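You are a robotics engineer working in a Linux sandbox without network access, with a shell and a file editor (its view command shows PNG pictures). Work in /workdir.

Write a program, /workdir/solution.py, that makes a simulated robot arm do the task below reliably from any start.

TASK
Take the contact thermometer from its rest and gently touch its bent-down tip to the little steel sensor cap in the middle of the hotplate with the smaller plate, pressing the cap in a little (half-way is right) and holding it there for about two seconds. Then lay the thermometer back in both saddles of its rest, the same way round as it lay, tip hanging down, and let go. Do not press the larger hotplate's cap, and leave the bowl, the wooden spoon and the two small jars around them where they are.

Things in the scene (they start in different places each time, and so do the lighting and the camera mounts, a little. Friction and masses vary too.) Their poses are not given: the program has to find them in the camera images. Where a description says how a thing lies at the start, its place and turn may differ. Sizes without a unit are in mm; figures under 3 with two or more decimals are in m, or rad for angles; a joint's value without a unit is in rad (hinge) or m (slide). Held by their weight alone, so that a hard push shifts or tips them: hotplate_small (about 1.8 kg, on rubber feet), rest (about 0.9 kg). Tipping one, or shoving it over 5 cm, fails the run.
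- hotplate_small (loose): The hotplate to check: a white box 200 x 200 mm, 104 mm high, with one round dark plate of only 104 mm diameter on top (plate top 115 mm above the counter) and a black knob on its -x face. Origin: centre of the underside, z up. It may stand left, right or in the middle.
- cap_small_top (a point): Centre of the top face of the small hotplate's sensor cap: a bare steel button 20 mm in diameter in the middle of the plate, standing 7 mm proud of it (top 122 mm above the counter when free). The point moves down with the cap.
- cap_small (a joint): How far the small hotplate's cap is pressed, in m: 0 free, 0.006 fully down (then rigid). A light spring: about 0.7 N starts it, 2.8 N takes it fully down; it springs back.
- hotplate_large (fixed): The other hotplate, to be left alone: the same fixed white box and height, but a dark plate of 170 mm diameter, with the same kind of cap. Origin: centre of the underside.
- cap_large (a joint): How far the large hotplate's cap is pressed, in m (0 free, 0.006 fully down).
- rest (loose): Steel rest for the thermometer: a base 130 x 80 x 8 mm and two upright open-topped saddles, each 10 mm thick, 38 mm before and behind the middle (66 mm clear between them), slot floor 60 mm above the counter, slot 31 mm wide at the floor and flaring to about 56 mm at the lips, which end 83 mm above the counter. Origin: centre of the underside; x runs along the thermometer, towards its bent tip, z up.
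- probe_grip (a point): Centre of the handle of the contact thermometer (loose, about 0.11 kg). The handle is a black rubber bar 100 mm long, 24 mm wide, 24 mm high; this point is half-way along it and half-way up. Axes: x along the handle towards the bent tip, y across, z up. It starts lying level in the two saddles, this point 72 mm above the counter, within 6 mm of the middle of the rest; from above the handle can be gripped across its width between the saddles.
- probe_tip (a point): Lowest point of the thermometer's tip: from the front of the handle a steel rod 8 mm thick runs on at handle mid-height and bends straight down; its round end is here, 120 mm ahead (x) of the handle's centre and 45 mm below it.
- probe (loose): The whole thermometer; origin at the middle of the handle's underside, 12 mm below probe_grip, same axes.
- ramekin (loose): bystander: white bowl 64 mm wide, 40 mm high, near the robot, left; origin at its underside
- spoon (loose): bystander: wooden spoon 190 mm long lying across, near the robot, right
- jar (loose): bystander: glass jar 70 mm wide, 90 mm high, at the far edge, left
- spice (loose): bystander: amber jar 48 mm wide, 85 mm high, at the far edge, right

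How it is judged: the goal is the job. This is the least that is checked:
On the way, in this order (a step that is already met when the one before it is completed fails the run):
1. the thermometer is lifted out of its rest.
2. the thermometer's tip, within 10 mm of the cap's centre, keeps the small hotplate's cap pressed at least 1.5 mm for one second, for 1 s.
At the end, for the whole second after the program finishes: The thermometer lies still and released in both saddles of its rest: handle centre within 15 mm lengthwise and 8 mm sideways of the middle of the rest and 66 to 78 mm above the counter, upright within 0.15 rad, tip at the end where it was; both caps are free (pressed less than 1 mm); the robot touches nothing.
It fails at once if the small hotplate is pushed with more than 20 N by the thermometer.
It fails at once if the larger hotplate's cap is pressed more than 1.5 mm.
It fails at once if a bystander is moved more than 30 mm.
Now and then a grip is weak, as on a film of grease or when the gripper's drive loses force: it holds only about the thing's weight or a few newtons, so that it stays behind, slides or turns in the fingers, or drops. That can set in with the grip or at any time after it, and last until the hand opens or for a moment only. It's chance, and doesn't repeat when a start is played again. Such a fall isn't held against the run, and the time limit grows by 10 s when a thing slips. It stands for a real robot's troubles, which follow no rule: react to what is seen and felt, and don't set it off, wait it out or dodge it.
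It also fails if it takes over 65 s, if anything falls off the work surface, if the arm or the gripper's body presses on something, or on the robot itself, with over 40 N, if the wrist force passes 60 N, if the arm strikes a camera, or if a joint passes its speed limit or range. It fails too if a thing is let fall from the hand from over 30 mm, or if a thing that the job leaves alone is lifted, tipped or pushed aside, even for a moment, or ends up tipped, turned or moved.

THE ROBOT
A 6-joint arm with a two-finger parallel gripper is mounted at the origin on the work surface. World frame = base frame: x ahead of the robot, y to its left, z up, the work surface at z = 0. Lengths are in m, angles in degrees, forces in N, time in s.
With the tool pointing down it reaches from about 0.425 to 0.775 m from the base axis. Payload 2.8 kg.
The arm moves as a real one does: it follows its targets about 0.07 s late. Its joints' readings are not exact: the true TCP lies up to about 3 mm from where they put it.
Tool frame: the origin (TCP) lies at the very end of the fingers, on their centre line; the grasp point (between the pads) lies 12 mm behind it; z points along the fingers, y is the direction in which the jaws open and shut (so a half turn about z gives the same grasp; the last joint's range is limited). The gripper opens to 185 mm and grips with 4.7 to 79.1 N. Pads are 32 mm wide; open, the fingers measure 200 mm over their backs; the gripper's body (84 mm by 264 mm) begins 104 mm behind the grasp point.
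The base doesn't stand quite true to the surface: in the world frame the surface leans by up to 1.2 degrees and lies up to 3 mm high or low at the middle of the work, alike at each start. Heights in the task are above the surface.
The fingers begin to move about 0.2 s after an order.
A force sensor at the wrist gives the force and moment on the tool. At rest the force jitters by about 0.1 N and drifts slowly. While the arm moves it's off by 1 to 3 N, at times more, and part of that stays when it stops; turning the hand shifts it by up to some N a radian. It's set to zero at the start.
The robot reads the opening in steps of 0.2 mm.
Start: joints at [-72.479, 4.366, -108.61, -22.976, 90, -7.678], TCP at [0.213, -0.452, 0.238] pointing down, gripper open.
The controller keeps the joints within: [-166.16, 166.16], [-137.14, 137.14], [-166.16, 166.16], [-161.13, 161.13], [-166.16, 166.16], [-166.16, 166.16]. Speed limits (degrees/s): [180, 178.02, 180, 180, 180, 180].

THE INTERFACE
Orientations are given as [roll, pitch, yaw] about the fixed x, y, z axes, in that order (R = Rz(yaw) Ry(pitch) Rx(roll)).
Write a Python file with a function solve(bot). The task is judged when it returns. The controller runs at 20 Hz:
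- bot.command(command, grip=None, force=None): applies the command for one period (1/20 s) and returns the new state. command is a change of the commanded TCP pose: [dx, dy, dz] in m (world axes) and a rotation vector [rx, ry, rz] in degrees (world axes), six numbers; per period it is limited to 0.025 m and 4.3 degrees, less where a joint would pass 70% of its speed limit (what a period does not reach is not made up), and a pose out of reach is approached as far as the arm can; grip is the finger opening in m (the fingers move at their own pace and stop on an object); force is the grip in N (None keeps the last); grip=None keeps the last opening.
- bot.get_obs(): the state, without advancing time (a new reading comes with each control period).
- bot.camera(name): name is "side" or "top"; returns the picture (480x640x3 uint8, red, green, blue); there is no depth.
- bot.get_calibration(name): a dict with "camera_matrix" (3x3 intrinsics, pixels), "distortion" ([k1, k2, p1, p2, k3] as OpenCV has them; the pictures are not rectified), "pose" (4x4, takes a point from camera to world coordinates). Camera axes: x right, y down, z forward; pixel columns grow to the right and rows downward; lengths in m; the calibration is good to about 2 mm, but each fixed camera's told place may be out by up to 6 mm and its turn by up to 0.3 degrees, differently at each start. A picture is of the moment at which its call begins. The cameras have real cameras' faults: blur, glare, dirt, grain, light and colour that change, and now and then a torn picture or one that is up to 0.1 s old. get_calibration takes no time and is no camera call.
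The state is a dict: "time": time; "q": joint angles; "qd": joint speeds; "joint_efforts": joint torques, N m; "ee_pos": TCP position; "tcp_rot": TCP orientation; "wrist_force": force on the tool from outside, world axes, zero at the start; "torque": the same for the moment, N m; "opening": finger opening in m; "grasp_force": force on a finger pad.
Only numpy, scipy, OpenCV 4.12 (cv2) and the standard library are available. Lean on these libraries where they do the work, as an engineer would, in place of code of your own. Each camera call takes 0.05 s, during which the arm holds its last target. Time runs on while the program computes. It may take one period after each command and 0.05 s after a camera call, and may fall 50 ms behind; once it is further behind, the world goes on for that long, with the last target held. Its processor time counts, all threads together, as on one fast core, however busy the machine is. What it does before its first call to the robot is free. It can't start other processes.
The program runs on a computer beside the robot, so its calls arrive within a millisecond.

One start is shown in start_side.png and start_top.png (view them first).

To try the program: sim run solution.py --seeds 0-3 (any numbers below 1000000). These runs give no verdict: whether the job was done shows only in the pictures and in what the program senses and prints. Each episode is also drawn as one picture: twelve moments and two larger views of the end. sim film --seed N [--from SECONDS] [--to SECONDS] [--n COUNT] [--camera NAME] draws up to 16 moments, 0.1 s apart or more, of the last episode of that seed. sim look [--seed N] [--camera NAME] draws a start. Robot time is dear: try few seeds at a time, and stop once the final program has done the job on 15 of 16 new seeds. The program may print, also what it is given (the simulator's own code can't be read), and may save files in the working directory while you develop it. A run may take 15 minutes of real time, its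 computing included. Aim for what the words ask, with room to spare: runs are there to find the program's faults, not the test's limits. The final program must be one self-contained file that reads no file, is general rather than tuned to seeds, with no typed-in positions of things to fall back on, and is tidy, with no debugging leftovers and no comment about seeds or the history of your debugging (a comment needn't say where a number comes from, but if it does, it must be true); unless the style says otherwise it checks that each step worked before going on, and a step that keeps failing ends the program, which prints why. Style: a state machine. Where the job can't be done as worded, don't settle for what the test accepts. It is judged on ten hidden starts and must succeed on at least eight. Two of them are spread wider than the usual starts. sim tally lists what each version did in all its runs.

View /workdir/start_side.png

View /workdir/start_top.png

```bash
cd /workdir; ls -la; sim --help; nproc; python3 -V
```

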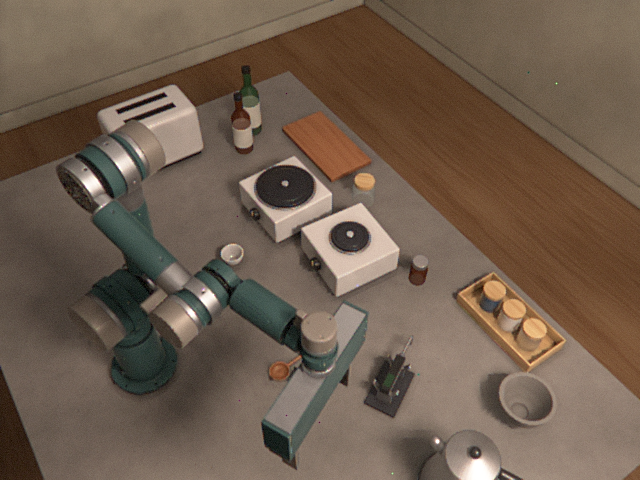

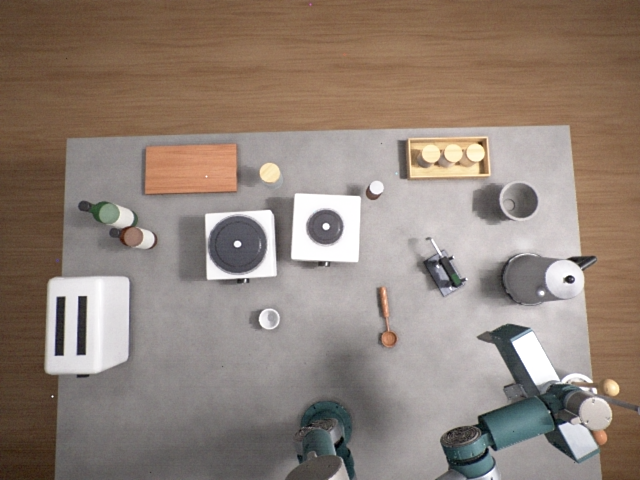

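```text
total 948
drwxr-xr-x  3 agent agent   4096 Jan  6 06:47 .
drwxr-xr-x 23 root  root    4096 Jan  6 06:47 ..
drwxr-xr-x  2 agent agent   4096 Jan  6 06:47 pics
-rw-r--r--  1 agent agent 534160 Jan  1  1970 start_side.png
-rw-r--r--  1 agent agent 417883 Jan  1  1970 start_top.png
usage: sim [-h] {run,look,film,tally} ...

positional arguments:
  {run,look,film,tally}

options:
  -h, --help            show this help message and exit
4
Python 3.13.15
```

```bash
cd /workdir; sim run --help; sim look --help; sim film --help; sim tally; ls pics; python3 -c "import cv2,scipy,numpy;print(cv2.__version__,scipy.__version__,numpy.__version__)"; pip list 2>/dev/null | head -30
```

```bash
cd /workdir; python3 -c "
import cv2,numpy as np
a=cv2.imread('start_top.png')[220:310,400:490];b=cv2.imread('start_side.png')[330:420,345:435]
cv2.imwrite('z.png',np.hstack([cv2.resize(x,None,fx=8,fy=8,interpolation=cv2.INTER_CUBIC) for x in (a,b)]))"
```

View /workdir/z.png

```text
usage: sim run [-h] [--seeds SEEDS] [--film] program

positional arguments:
  program

options:
  -h, --help     show this help message and exit
  --seeds SEEDS
  --film
usage: sim look [-h] [--seed SEED] [--camera CAMERA]

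options:
  -h, --help       show this help message and exit
  --seed SEED
  --camera CAMERA
usage: sim film [-h] [--seed SEED] [--from START] [--to STOP] [--n N]
                [--camera CAMERA]

options:
  -h, --help       show this help message and exit
  --seed SEED
  --from START
  --to STOP
  --n N
  --camera CAMERA
no runs yet
4.12.0 1.16.1 2.3.5
```

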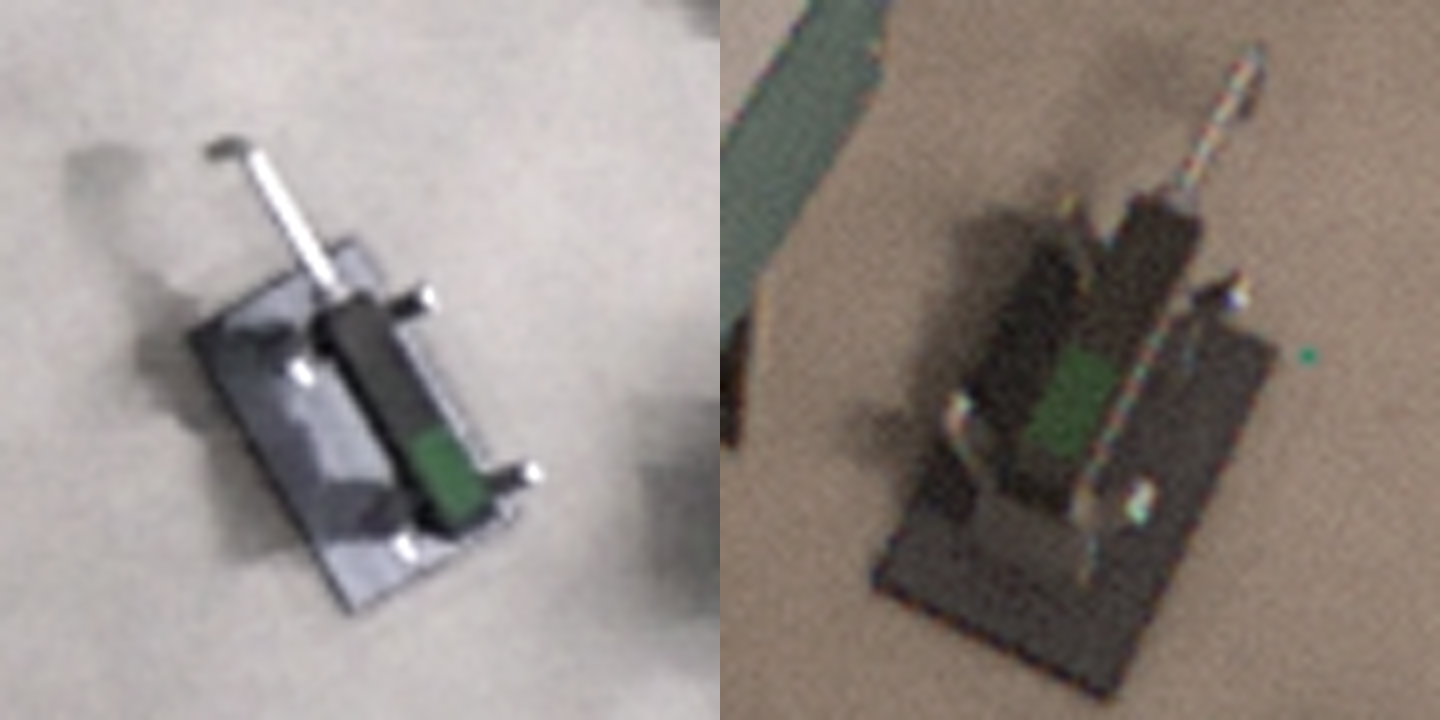

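```bash
cd /workdir; time sim look --seed 1; sim look --seed 1 --camera top; ls -la pics
cat > cap.py <<'E'
import numpy as np, cv2, pickle, time
def solve(bot):
    d={'obs':bot.get_obs()}
    for n in ('top','side'):
        d[n+'_cal']=bot.get_calibration(n)
        d[n]=[bot.camera(n) for _ in range(5)]
    np.set_printoptions(precision=4,suppress=True)
    print(d['obs'],d['top_cal'],d['side_cal'])
    pickle.dump(d,open('/workdir/data/s%d.pkl'%(time.time()*10),'wb'))
E
mkdir -p data; time sim run cap.py --seeds 0-1; ls data
```

```text
picture: /workdir/pics/look_1.png
picture: /workdir/pics/look_2.png
total 812
drwxr-xr-x 2 agent agent   4096 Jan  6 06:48 .
drwxr-xr-x 3 agent agent   4096 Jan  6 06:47 ..
-rw-r--r-- 1 agent agent 510789 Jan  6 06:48 look_1.png
-rw-r--r-- 1 agent agent 308749 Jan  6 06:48 look_2.png
seed 0: ran (1.8 s)
  peaks (forces smoothed over 0.04 s; joint_speed as a share of its limit): {'wrist_N': 0.14, 'joint_speed': 0.0}
  printed:
    {'time': 0.0, 'q': array([ -72.4792,    4.3968, -108.6577,  -22.9454,   90.0005,   -7.6791]), 'qd': array([ 0.0317, -0.0129, -0.0417, -0.0267, -0.0438, -0.0166]), 'joint_efforts': array([ -0.1973, -27.3725,  23.8044,  -5.4496,  -0.0229,   0.0161]), 'ee_pos': array([ 0.2128, -0.452 ,  0.2377]), 'tcp_rot': array([-179.985 ,    0.108 ,  -64.8001]), 'wrist_force': array([0., 0., 0.]), 'torque': array([-0.0001, -0.0009,  0.0005]), 'grasp_force': 0.0, 'opening': 0.18456899999999998} {'camera_matrix': array([[390.11,   0.  , 318.37],
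           [  0.  , 389.63, 241.48],
           [  0.  ,   0.  ,   1.  ]]), 'distortion': array([-0.0535,  0.0622,  0.    ,  0.0009, -0.0204]), 'pose': array([[-0.0073, -0.9931,  0.1169,  0.4369],
           [-0.9999,  0.0081,  0.0061, -0.0119],
           [-0.0071, -0.1169, -0.9931,  1.2301],
           [ 0.    ,  0.    ,  0.    ,  1.    ]])} {'camera_matrix': array([[605.4,   0. , 328. ],
           [  0. , 605.4, 245. ],
           [  0. ,   0. ,   1. ]]), 'distortion': array([0.0334, 0.    , 0.    , 0.    , 0.    ]), 'pose': array([[ 0.8001, -0.4544,  0.3917, -0.0649],
           [-0.5999, -0.6108,  0.5168, -0.8397],
           [ 0.0044, -0.6485, -0.7612,  1.3269],
           [ 0.    ,  0.    ,  0.    ,  1.    ]])}
seed 1: ran (1.8 s)
  peaks (forces smoothed over 0.04 s; joint_speed as a share of its limit): {'wrist_N': 0.14, 'joint_speed': 0.0}
  printed:
    {'time': 0.0, 'q': array([ -72.4785,    4.3974, -108.6586,  -22.9461,   90.0006,   -7.6773]), 'qd': array([-0.0025,  0.0112, -0.0344, -0.0082,  0.0511,  0.0265]), 'joint_efforts': array([ -0.1885, -27.4257,  23.8245,  -5.4436,   0.022 ,   0.0377]), 'ee_pos': array([ 0.2128, -0.4519,  0.2377]), 'tcp_rot': array([-179.9847,    0.1089,  -64.8012]), 'wrist_force': array([0., 0., 0.]), 'torque': array([0.0102, 0.0068, 0.0038]), 'grasp_force': 0.0, 'opening': 0.18456899999999998} {'camera_matrix': array([[390.11,   0.  , 318.37],
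           [  0.  , 389.63, 241.48],
           [  0.  ,   0.  ,   1.  ]]), 'distortion': array([-0.0535,  0.0622,  0.    ,  0.0009, -0.0204]), 'pose': array([[-0.02  , -0.9918,  0.1262,  0.4192],
           [-0.9997,  0.0214,  0.0096, -0.0015],
           [-0.0123, -0.126 , -0.992 ,  1.2512],
           [ 0.    ,  0.    ,  0.    ,  1.    ]])} {'camera_matrix': array([[605.4,   0. , 328. ],
           [  0. , 605.4, 245. ],
           [  0. ,   0. ,   1. ]]), 'distortion': array([0.0334, 0.    , 0.    , 0.    , 0.    ]), 'pose': array([[ 0.7826, -0.4859,  0.3892, -0.0655],
           [-0.6223, -0.5928,  0.5112, -0.8255],
           [-0.0178, -0.6423, -0.7663,  1.3414],
           [ 0.    ,  0.    ,  0.    ,  1.    ]])}
2 run
s17992180901.pkl
s17992180906.pkl

real	0m2.142s
user	0m0.025s
sys	0m0.003s

real	0m4.948s
user	0m0.026s
sys	0m0.000s
```

```bash
cd /workdir; mkdir -p looks; for s in $(seq 2 25); do for c in top side; do p=$(sim look --seed $s --camera $c | awk '{print $2}'); cp $p looks/${c}_$s.png; done; done
python3 -c "
import cv2,numpy as np
print(cv2.imread('looks/top_2.png').shape)
for c in ('top','side'):
  im=[cv2.resize(cv2.imread(f'looks/{c}_{s}.png'),(480,360),interpolation=cv2.INTER_AREA) for s in range(2,18)]
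  cv2.imwrite(c+'_m.png',np.vstack([np.hstack(im[i:i+4]) for i in range(0,16,4)]))"
```

View /workdir/top_m.png

View /workdir/side_m.png

```text
(480, 640, 3)
```

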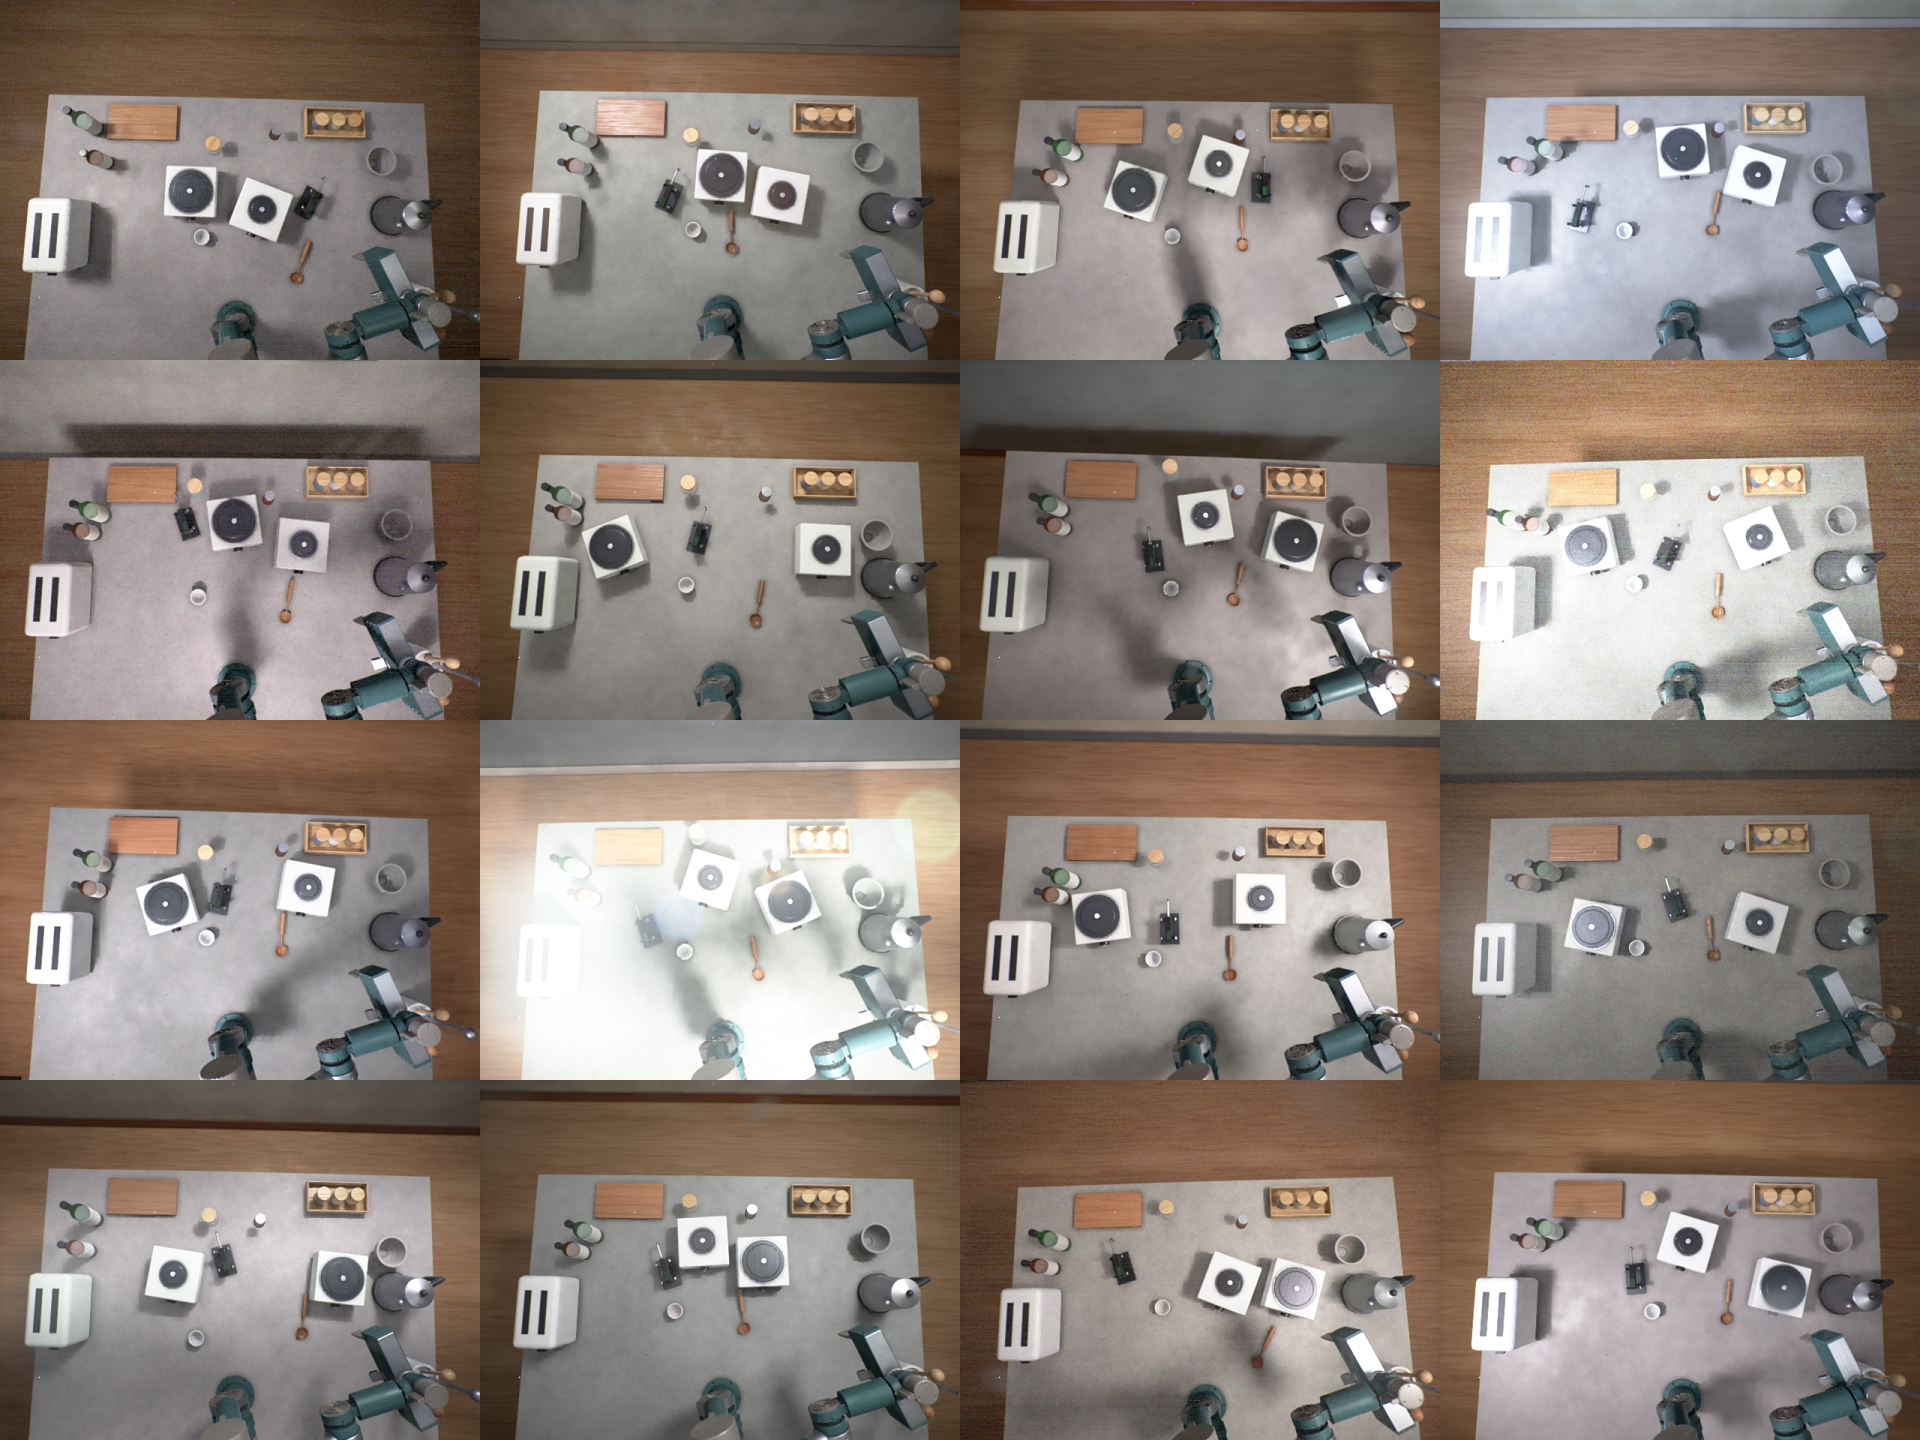

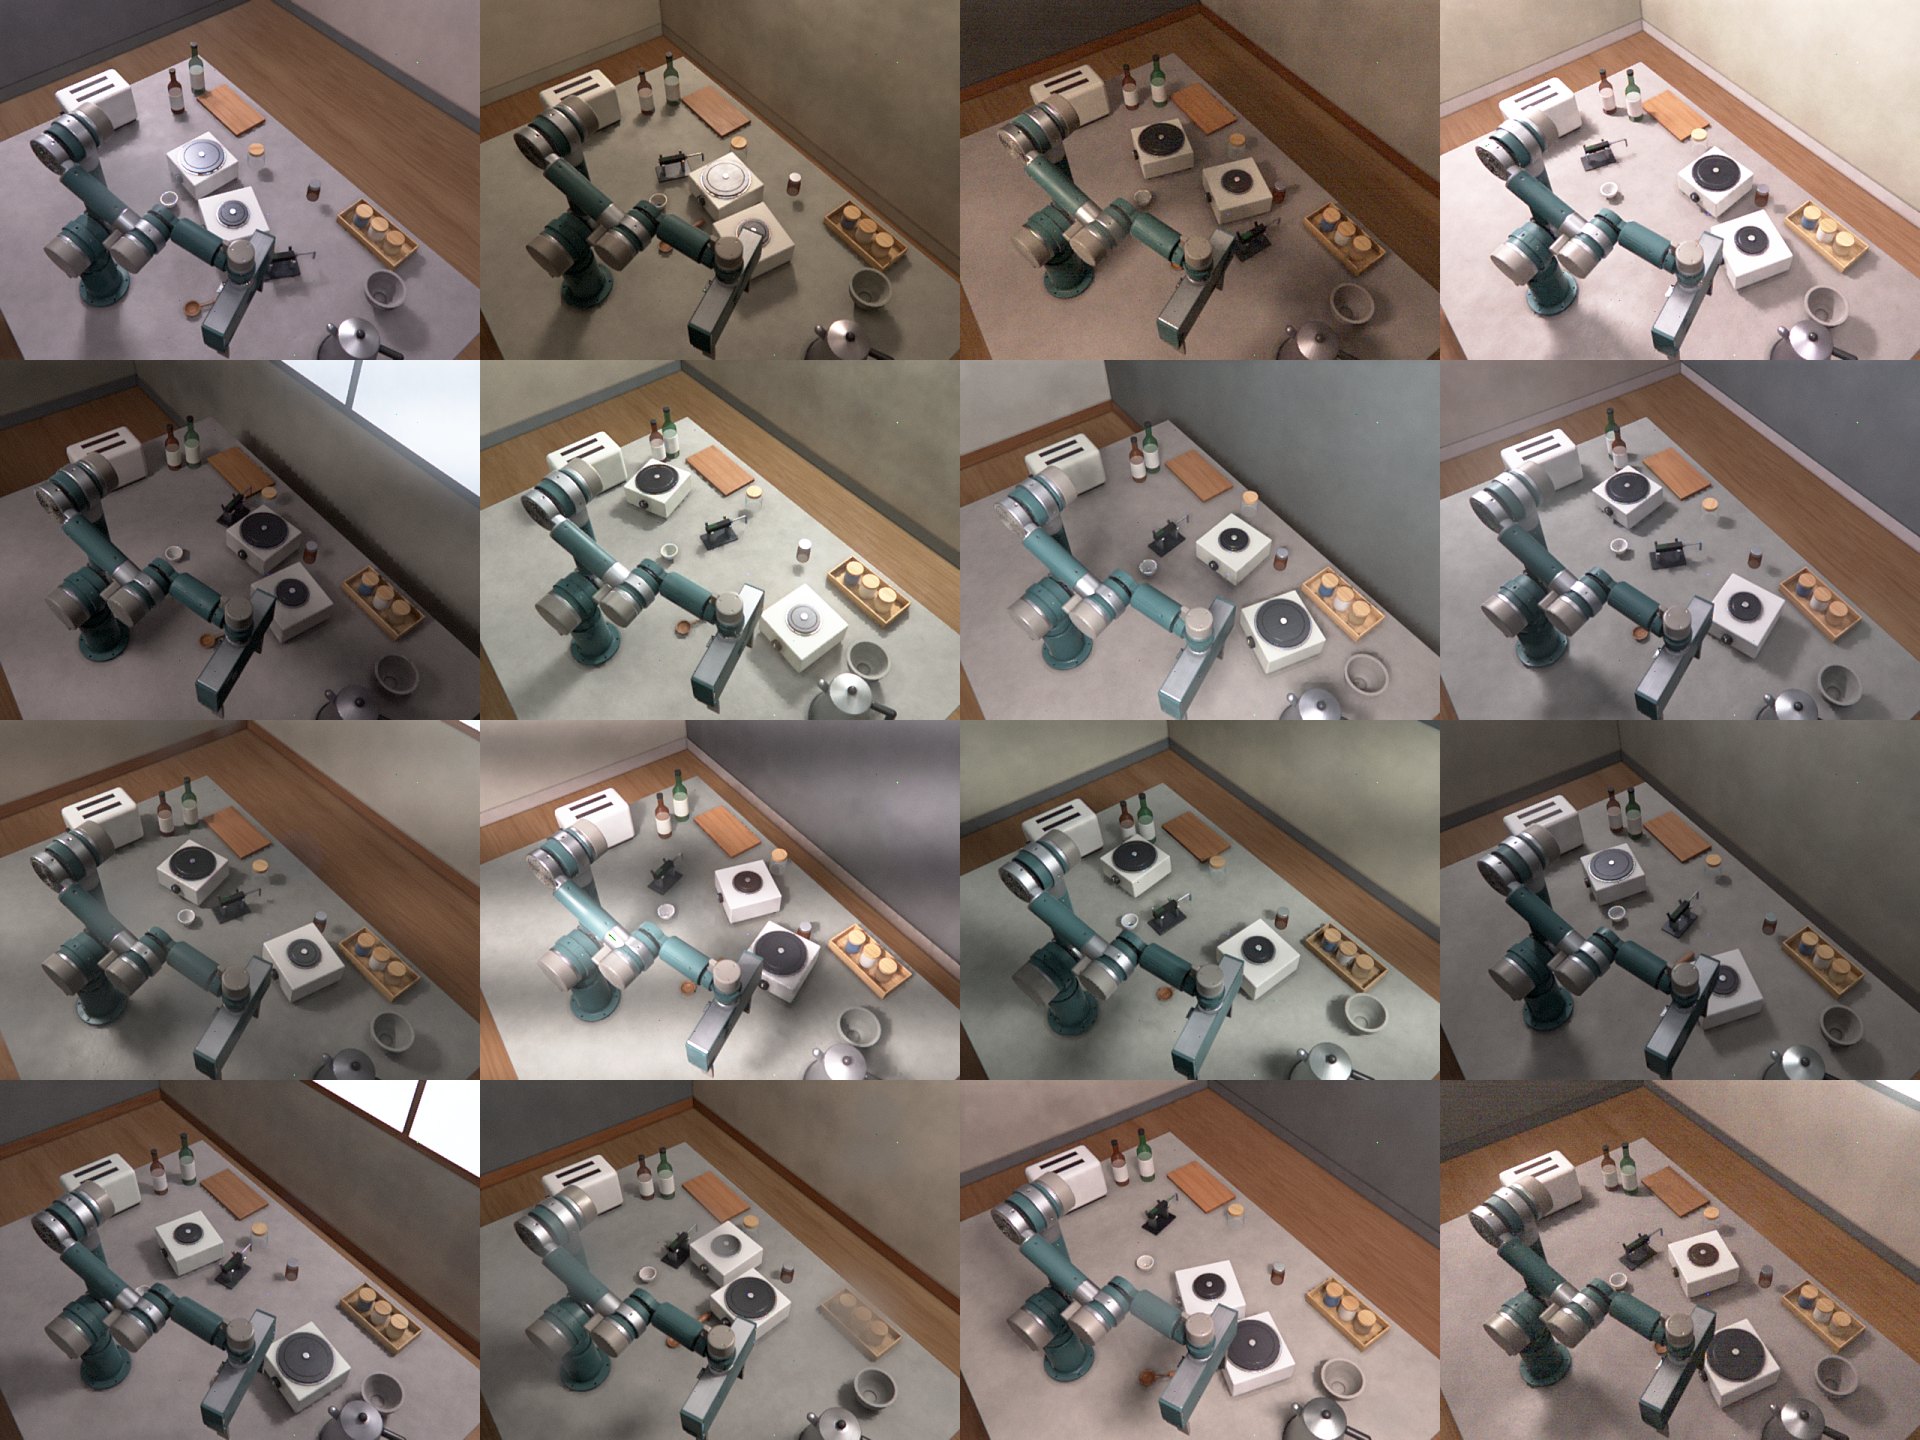

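```bash
cd /workdir; cat > cap.py <<'E'
import numpy as np, pickle, time
def solve(bot):
    d={'obs':bot.get_obs()}
    for n in ('top','side'):
        d[n+'_cal']=bot.get_calibration(n)
        d[n]=[bot.camera(n) for _ in range(4)]
    f='/workdir/data/t%d.pkl'%time.time_ns()
    pickle.dump(d,open(f,'wb')); print('FILE',f)
E
mv data/s17992180901.pkl data/c0.pkl; mv data/s17992180906.pkl data/c1.pkl
sim run cap.py --seeds 2-23 > o.txt; awk '/^seed/{s=$2; sub(":","",s)} /FILE/{print "mv",$2,"data/c" s ".pkl"}' o.txt | sh; ls data; python3 -c "
import pickle,numpy as np
np.set_printoptions(precision=3,suppress=True)
for s in range(24):
  d=pickle.load(open(f'data/c{s}.pkl','rb'));print(s,d['top_cal']['pose'][:3,3],d['side_cal']['pose'][:3,3],[int(i.mean()) for i in d['top']+d['side']])"
```

```text
c0.pkl
c1.pkl
c10.pkl
c11.pkl
c12.pkl
c13.pkl
c14.pkl
c15.pkl
c16.pkl
c17.pkl
c18.pkl
c19.pkl
c2.pkl
c20.pkl
c21.pkl
c22.pkl
c23.pkl
c3.pkl
c4.pkl
c5.pkl
c6.pkl
c7.pkl
c8.pkl
c9.pkl
0 [ 0.419 -0.002  1.251] [-0.065 -0.825  1.341] [151, 151, 151, 151, 151, 134, 134, 135, 134, 134]
1 [ 0.437 -0.012  1.23 ] [-0.065 -0.84   1.327] [122, 122, 122, 122, 122, 117, 117, 117, 117, 117]
2 [0.431 0.015 1.257] [-0.069 -0.822  1.363] [104, 104, 104, 104, 114, 113, 113, 113]
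3 [ 0.444 -0.001  1.258] [-0.085 -0.816  1.328] [115, 115, 115, 115, 91, 91, 92, 93]
4 [ 0.42  -0.015  1.254] [-0.05  -0.853  1.356] [114, 114, 114, 113, 86, 85, 86, 84]
5 [0.429 0.01  1.242] [-0.082 -0.829  1.347] [149, 149, 149, 149, 175, 175, 175, 167]
6 [ 0.456 -0.016  1.245] [-0.065 -0.839  1.34 ] [129, 130, 128, 129, 83, 85, 80, 81]
7 [ 0.416 -0.011  1.235] [-0.084 -0.844  1.347] [110, 110, 110, 110, 137, 137, 143, 141]
8 [0.451 0.007 1.247] [-0.051 -0.838  1.366] [108, 107, 108, 108, 128, 125, 123, 128]
9 [ 0.43  -0.002  1.256] [-0.052 -0.823  1.35 ] [174, 174, 174, 174, 118, 122, 122, 118]
10 [ 0.456 -0.011  1.262] [-0.048 -0.821  1.366] [130, 130, 130, 130, 95, 95, 94, 95]
11 [ 0.426 -0.01   1.262] [-0.058 -0.842  1.369] [201, 204, 198, 203, 145, 138, 140, 140]
12 [0.439 0.005 1.245] [-0.082 -0.821  1.359] [130, 130, 130, 130, 107, 108, 106, 107]
13 [ 0.453 -0.004  1.258] [-0.079 -0.833  1.357] [106, 106, 106, 106, 79, 84, 84, 84]
14 [ 0.45  -0.002  1.249] [-0.074 -0.843  1.345] [121, 123, 121, 121, 104, 101, 101, 104]
15 [0.427 0.002 1.257] [-0.07  -0.828  1.357] [112, 112, 112, 112, 104, 105, 102, 104]
16 [ 0.43  -0.024  1.253] [-0.048 -0.851  1.333] [121, 121, 120, 121, 120, 122, 121, 122]
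17 [0.457 0.01  1.242] [-0.07  -0.848  1.33 ] [124, 123, 124, 124, 118, 118, 118, 118]
18 [ 0.44  -0.019  1.254] [-0.077 -0.83   1.361] [190, 190, 190, 190, 177, 179, 179, 179]
19 [ 0.453 -0.009  1.25 ] [-0.067 -0.84   1.352] [102, 102, 102, 102, 111, 115, 116, 116]
20 [0.452 0.015 1.258] [-0.076 -0.85   1.337] [124, 127, 121, 126, 95, 95, 95, 94]
21 [0.451 0.015 1.241] [-0.073 -0.826  1.345] [112, 112, 112, 112, 121, 121, 117, 121]
22 [ 0.424 -0.014  1.228] [-0.068 -0.839  1.348] [111, 112, 109, 112, 113, 113, 113, 110]
23 [0.442 0.002 1.264] [-0.081 -0.844  1.356] [102, 102, 102, 102, 126, 123, 123, 126]
```

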